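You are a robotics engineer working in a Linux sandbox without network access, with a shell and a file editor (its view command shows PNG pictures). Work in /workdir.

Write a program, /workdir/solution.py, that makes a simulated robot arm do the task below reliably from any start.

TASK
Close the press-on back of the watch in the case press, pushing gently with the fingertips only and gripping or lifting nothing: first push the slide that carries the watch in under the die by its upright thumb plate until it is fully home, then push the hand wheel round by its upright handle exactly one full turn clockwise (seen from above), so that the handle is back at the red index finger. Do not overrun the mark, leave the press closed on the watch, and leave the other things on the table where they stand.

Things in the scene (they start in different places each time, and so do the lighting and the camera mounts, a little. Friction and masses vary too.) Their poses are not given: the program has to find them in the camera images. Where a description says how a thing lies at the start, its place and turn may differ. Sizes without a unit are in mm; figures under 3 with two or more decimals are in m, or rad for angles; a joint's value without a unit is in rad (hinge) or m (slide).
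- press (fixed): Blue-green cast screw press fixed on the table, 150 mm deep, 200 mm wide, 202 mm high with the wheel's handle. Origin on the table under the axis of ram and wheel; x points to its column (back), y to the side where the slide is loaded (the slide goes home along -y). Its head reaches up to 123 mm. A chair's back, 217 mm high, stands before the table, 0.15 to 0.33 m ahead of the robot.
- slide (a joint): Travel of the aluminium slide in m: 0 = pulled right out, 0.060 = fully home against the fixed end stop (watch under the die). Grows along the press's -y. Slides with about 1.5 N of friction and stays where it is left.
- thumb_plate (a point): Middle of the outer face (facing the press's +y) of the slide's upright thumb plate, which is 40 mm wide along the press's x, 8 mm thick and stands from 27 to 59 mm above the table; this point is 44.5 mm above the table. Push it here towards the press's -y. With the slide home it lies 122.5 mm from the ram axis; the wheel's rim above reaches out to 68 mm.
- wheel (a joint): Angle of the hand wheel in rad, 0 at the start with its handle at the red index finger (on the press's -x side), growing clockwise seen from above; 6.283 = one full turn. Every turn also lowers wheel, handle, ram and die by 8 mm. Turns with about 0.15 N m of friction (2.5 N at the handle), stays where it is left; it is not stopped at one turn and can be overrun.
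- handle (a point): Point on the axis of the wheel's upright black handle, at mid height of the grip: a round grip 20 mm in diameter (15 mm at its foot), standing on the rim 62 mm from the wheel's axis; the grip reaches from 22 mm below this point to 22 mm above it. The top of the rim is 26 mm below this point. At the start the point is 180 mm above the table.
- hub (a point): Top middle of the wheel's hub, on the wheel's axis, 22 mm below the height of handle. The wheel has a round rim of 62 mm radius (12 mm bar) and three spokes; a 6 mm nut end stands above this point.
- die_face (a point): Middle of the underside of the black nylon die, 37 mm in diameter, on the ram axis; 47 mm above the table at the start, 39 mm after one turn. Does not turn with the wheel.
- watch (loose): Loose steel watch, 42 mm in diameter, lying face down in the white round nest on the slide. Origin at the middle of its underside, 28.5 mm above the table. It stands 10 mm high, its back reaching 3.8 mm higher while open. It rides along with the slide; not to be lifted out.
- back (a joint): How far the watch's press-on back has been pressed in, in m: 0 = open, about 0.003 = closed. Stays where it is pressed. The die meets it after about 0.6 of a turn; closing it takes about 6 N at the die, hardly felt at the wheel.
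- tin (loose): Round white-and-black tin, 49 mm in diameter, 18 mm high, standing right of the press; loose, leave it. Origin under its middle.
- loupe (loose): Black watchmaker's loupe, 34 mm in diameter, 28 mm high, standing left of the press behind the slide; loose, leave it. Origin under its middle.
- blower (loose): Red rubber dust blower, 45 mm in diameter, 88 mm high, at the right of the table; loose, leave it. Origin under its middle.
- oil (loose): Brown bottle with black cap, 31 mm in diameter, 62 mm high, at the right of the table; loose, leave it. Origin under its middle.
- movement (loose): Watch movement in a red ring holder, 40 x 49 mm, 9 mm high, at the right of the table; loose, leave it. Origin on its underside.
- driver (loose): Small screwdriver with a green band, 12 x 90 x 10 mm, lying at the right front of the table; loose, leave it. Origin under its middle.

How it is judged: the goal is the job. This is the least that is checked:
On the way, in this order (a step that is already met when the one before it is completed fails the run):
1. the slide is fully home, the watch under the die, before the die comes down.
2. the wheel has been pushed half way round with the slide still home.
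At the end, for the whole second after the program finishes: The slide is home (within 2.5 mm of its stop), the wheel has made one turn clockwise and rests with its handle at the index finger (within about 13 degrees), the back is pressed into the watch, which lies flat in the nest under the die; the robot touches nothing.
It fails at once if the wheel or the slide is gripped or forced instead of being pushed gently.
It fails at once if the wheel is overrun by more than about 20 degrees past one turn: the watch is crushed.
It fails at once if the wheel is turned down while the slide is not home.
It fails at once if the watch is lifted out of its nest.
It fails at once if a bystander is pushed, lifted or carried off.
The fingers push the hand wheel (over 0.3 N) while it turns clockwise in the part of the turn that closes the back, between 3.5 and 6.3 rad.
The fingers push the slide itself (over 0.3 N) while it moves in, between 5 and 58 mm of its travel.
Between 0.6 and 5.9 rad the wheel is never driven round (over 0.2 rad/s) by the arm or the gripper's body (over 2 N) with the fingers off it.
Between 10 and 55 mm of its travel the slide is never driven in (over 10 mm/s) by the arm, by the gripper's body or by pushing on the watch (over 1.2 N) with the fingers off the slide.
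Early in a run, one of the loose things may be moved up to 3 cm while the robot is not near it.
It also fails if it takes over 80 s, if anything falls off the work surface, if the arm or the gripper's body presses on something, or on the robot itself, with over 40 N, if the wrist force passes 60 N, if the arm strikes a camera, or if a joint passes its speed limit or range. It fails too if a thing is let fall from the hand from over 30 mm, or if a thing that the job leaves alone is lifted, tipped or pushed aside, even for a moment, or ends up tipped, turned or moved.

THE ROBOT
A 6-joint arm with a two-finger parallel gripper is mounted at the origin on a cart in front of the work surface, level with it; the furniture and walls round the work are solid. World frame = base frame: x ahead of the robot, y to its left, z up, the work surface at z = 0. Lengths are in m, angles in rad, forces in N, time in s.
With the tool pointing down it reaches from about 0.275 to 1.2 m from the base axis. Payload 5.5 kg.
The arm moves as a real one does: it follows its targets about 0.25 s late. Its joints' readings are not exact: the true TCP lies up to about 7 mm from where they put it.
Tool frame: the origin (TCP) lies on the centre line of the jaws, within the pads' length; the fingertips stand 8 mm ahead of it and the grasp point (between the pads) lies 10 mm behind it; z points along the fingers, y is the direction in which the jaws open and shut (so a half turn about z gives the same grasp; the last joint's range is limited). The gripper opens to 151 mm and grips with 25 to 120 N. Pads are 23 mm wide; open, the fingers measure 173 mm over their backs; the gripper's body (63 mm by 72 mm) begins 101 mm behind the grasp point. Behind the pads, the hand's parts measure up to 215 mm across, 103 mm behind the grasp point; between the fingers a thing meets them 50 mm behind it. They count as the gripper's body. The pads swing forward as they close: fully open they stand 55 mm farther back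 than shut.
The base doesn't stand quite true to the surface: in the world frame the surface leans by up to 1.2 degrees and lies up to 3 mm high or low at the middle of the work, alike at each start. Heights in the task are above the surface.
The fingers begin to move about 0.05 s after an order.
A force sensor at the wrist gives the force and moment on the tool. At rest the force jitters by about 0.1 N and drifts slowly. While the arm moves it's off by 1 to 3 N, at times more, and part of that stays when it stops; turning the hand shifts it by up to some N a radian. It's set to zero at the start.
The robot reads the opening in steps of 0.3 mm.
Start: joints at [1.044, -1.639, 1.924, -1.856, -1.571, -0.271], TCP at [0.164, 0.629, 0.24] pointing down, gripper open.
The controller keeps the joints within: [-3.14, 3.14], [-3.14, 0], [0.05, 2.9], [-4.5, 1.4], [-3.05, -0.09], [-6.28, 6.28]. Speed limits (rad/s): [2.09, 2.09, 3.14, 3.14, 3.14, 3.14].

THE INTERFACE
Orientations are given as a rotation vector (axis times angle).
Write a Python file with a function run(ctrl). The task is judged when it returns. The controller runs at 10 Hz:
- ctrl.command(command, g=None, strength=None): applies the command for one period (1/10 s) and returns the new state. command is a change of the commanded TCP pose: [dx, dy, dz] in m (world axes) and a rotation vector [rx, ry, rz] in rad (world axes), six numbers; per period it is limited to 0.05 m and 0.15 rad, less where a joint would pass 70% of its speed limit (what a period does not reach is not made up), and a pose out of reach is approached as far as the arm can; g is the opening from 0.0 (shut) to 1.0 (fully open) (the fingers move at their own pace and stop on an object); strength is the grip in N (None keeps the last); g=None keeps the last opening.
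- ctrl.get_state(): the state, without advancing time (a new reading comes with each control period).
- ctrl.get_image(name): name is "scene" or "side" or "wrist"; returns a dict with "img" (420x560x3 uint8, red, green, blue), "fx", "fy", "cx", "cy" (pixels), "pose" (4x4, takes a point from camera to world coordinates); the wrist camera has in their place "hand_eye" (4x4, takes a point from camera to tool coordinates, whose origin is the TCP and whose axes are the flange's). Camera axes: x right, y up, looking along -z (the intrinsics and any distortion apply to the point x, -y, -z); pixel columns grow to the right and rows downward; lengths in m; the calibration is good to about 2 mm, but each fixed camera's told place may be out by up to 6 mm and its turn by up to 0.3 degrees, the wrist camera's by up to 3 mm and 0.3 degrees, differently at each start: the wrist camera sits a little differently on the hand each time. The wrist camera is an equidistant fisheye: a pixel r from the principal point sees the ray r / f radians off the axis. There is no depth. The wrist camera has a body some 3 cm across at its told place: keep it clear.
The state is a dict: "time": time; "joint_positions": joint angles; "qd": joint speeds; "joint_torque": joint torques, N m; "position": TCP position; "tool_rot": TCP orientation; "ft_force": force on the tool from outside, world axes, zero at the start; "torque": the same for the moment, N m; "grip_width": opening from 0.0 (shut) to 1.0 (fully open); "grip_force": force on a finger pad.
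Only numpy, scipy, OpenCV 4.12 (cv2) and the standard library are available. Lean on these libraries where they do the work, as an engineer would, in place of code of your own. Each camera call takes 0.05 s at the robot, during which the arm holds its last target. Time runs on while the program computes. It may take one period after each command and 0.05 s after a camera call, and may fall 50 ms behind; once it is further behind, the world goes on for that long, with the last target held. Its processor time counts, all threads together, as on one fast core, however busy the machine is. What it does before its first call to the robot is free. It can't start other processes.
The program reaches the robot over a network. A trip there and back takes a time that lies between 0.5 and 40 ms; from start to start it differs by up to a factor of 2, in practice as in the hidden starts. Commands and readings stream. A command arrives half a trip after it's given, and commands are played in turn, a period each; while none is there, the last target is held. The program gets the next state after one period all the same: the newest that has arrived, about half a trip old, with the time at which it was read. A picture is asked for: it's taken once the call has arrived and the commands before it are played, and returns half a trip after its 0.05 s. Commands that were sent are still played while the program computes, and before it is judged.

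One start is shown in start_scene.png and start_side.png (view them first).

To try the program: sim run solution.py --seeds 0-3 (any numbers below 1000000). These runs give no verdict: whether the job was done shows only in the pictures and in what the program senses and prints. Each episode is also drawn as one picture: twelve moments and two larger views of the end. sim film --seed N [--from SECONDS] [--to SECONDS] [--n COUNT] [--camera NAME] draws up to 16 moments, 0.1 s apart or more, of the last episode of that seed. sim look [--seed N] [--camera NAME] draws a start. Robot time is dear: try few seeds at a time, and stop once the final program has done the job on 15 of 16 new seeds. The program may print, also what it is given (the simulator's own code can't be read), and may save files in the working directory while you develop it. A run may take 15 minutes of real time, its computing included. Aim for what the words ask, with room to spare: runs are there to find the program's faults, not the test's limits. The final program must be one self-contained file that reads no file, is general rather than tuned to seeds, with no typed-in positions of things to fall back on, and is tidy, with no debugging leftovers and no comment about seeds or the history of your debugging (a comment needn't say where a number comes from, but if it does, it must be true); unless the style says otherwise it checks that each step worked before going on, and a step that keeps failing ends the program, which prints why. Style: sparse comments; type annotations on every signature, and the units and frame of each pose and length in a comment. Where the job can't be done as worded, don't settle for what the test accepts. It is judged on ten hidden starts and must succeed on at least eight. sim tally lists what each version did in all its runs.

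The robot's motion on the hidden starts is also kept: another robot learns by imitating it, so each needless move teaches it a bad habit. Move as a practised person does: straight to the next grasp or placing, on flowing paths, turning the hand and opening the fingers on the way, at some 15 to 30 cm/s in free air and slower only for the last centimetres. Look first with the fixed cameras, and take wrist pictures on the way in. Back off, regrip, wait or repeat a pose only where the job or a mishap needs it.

View /workdir/start_scene.png

View /workdir/start_side.png

```bash
cd /workdir; ls -la; sim --help; sim run --help; sim look --help; sim film --help; nproc; python3 -c "import matplotlib; print(1)"
```

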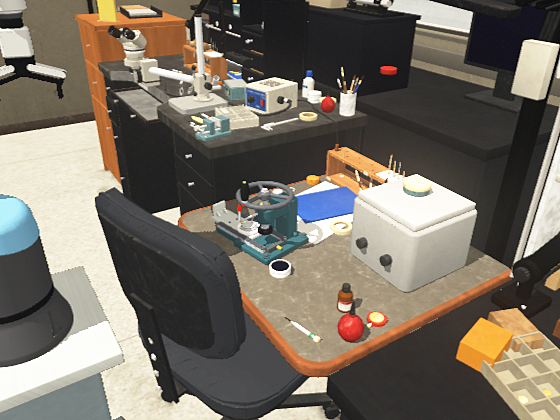

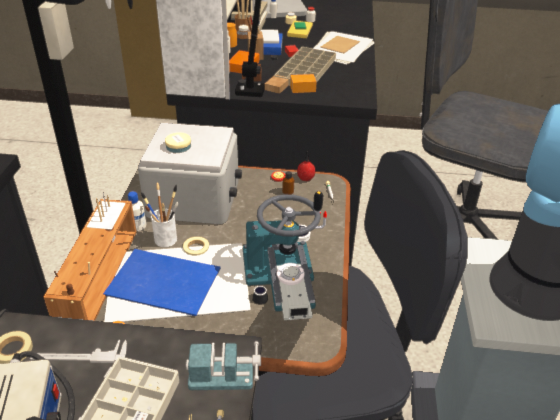

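```text
total 696
drwxr-xr-x  3 agent agent   4096 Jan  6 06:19 .
drwxr-xr-x 23 root  root    4096 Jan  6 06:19 ..
drwxr-xr-x  2 agent agent   4096 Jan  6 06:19 pics
-rw-r--r--  1 agent agent 385163 Jan  1  1970 start_scene.png
-rw-r--r--  1 agent agent 310225 Jan  1  1970 start_side.png
usage: sim [-h] {run,look,film,tally} ...

positional arguments:
  {run,look,film,tally}

options:
  -h, --help            show this help message and exit
usage: sim run [-h] [--seeds SEEDS] [--film] program

positional arguments:
  program

options:
  -h, --help     show this help message and exit
  --seeds SEEDS
  --film
usage: sim look [-h] [--seed SEED] [--camera CAMERA]

options:
  -h, --help       show this help message and exit
  --seed SEED
  --camera CAMERA
usage: sim film [-h] [--seed SEED] [--from START] [--to STOP] [--n N]
                [--camera CAMERA]

options:
  -h, --help       show this help message and exit
  --seed SEED
  --from START
  --to STOP
  --n N
  --camera CAMERA
4
Traceback (most recent call last):
  File "<string>", line 1, in <module>
    import matplotlib; print(1)
    ^^^^^^^^^^^^^^^^^
ModuleNotFoundError: No module named 'matplotlib'
```

```bash
cd /workdir; mkdir -p data; cat > grab.py <<'E'
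import pickle, os, numpy as np, time
def run(ctrl):
    d={n:ctrl.get_image(n) for n in ("scene","side","wrist")}
    d["state"]=ctrl.get_state()
    k=len(os.listdir("/workdir/data"))
    pickle.dump(d,open(f"/workdir/data/s{k}_{time.time_ns()%100000}.pkl","wb"))
    np.set_printoptions(precision=4,suppress=True)
    for n in ("scene","side","wrist"):
        print(n,{a:b for a,b in d[n].items() if a!="img"})
    print(d["state"])
E
sim run grab.py --seeds 0-1; ls data pics; sim tally
```

```text
seed 0: ran (1.56 s)
  peaks (forces smoothed over 0.04 s; joint_speed as a share of its limit): {'wrist_N': 0.03, 'joint_speed': 0.0}
  printed:
    scene {'fx': 483.3488960024362, 'fy': 483.3488960024362, 'cx': 286.1227775537389, 'cy': 203.68982567839865, 'pose': array([[ 0.8375,  0.2947, -0.4601,  0.0528],
           [-0.545 ,  0.3901, -0.7422, -0.8858],
           [-0.0392,  0.8724,  0.4873,  0.6501],
           [ 0.    ,  0.    ,  0.    ,  1.    ]])}
    side {'fx': 590.388924638787, 'fy': 590.388924638787, 'cx': 281.4361937334027, 'cy': 200.4002773549312, 'pose': array([[-0.9958,  0.0495, -0.0772,  0.4478],
           [-0.0914, -0.5995,  0.7951,  0.9653],
           [-0.0069,  0.7988,  0.6015,  0.9284],
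           [ 0.    ,  0.    ,  0.    ,  1.    ]])}
    wrist {'fx': 325.19226210127806, 'fy': 325.19226210127806, 'cx': 271.59687969684836, 'cy': 215.80329585903866, 'hand_eye': array([[ 0.0001,  0.9439,  0.3303,  0.0878],
           [ 1.    , -0.0004,  0.0009, -0.0205],
           [ 0.001 ,  0.3303, -0.9439, -0.2148],
           [ 0.    ,  0.    ,  0.    ,  1.    ]])}
    {'time': 0.2417, 'joint_positions': array([ 1.044 , -1.6387,  1.9242, -1.8563, -1.5708, -0.271 ]), 'qd': array([ 0.0005,  0.0015, -0.0006,  0.0001,  0.0001,  0.0007]), 'joint_torque': array([ -0.1446, -41.3843, -46.9329,  -4.4621,  -0.0407,   0.0133]), 'position': array([0.1645, 0.6288, 0.24  ]), 'tool_rot': array([ 2.4866,  1.9199, -0.0001]), 'ft_force': array([-0.0001, -0.0071, -0.0085]), 'torque': array([-0.0019,  0.0024, -0.003 ]), 'grip_force': 0.0, 'grip_width': 0.9990716180371354}
seed 1: ran (1.51 s)
  peaks (forces smoothed over 0.04 s; joint_speed as a share of its limit): {'wrist_N': 0.03, 'joint_speed': 0.0}
  printed:
    scene {'fx': 483.3488960024362, 'fy': 483.3488960024362, 'cx': 286.1227775537389, 'cy': 203.68982567839865, 'pose': array([[ 0.8383,  0.2751, -0.4707,  0.0689],
           [-0.5451,  0.4019, -0.7358, -0.8674],
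           [-0.0133,  0.8734,  0.4869,  0.653 ],
           [ 0.    ,  0.    ,  0.    ,  1.    ]])}
    side {'fx': 590.388924638787, 'fy': 590.388924638787, 'cx': 281.4361937334027, 'cy': 200.4002773549312, 'pose': array([[-0.9972,  0.0439, -0.0604,  0.4655],
           [-0.0747, -0.6118,  0.7875,  0.97  ],
           [-0.0024,  0.7898,  0.6133,  0.9516],
           [ 0.    ,  0.    ,  0.    ,  1.    ]])}
    wrist {'fx': 325.19226210127806, 'fy': 325.19226210127806, 'cx': 271.59687969684836, 'cy': 215.80329585903866, 'hand_eye': array([[ 0.0001,  0.9439,  0.3303,  0.0878],
           [ 1.    , -0.0004,  0.0009, -0.0205],
           [ 0.001 ,  0.3303, -0.9439, -0.2148],
           [ 0.    ,  0.    ,  0.    ,  1.    ]])}
    {'time': 0.2, 'joint_positions': array([ 1.044 , -1.6387,  1.9242, -1.8563, -1.5708, -0.271 ]), 'qd': array([-0.0006,  0.0006, -0.0002, -0.0007, -0.0007,  0.0008]), 'joint_torque': array([ -0.1478, -41.3494, -46.9001,  -4.5112,  -0.046 ,  -0.007 ]), 'position': array([0.1645, 0.6289, 0.24  ]), 'tool_rot': array([2.4866, 1.92  , 0.    ]), 'ft_force': array([-0.0402, -0.0446, -0.0887]), 'torque': array([ 0.0035,  0.0035, -0.0011]), 'grip_force': 0.0, 'grip_width': 0.9990716180371354}
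2 run
data:
s0_52743.pkl
s1_64360.pkl

pics:
version 1, grab.py: 2 runs, on seeds 0-1; peak wrist force 0 N, highest fall 0 mm, largest shift of a thing to be left alone 0 mm
The program as it stands hasn't run.
```

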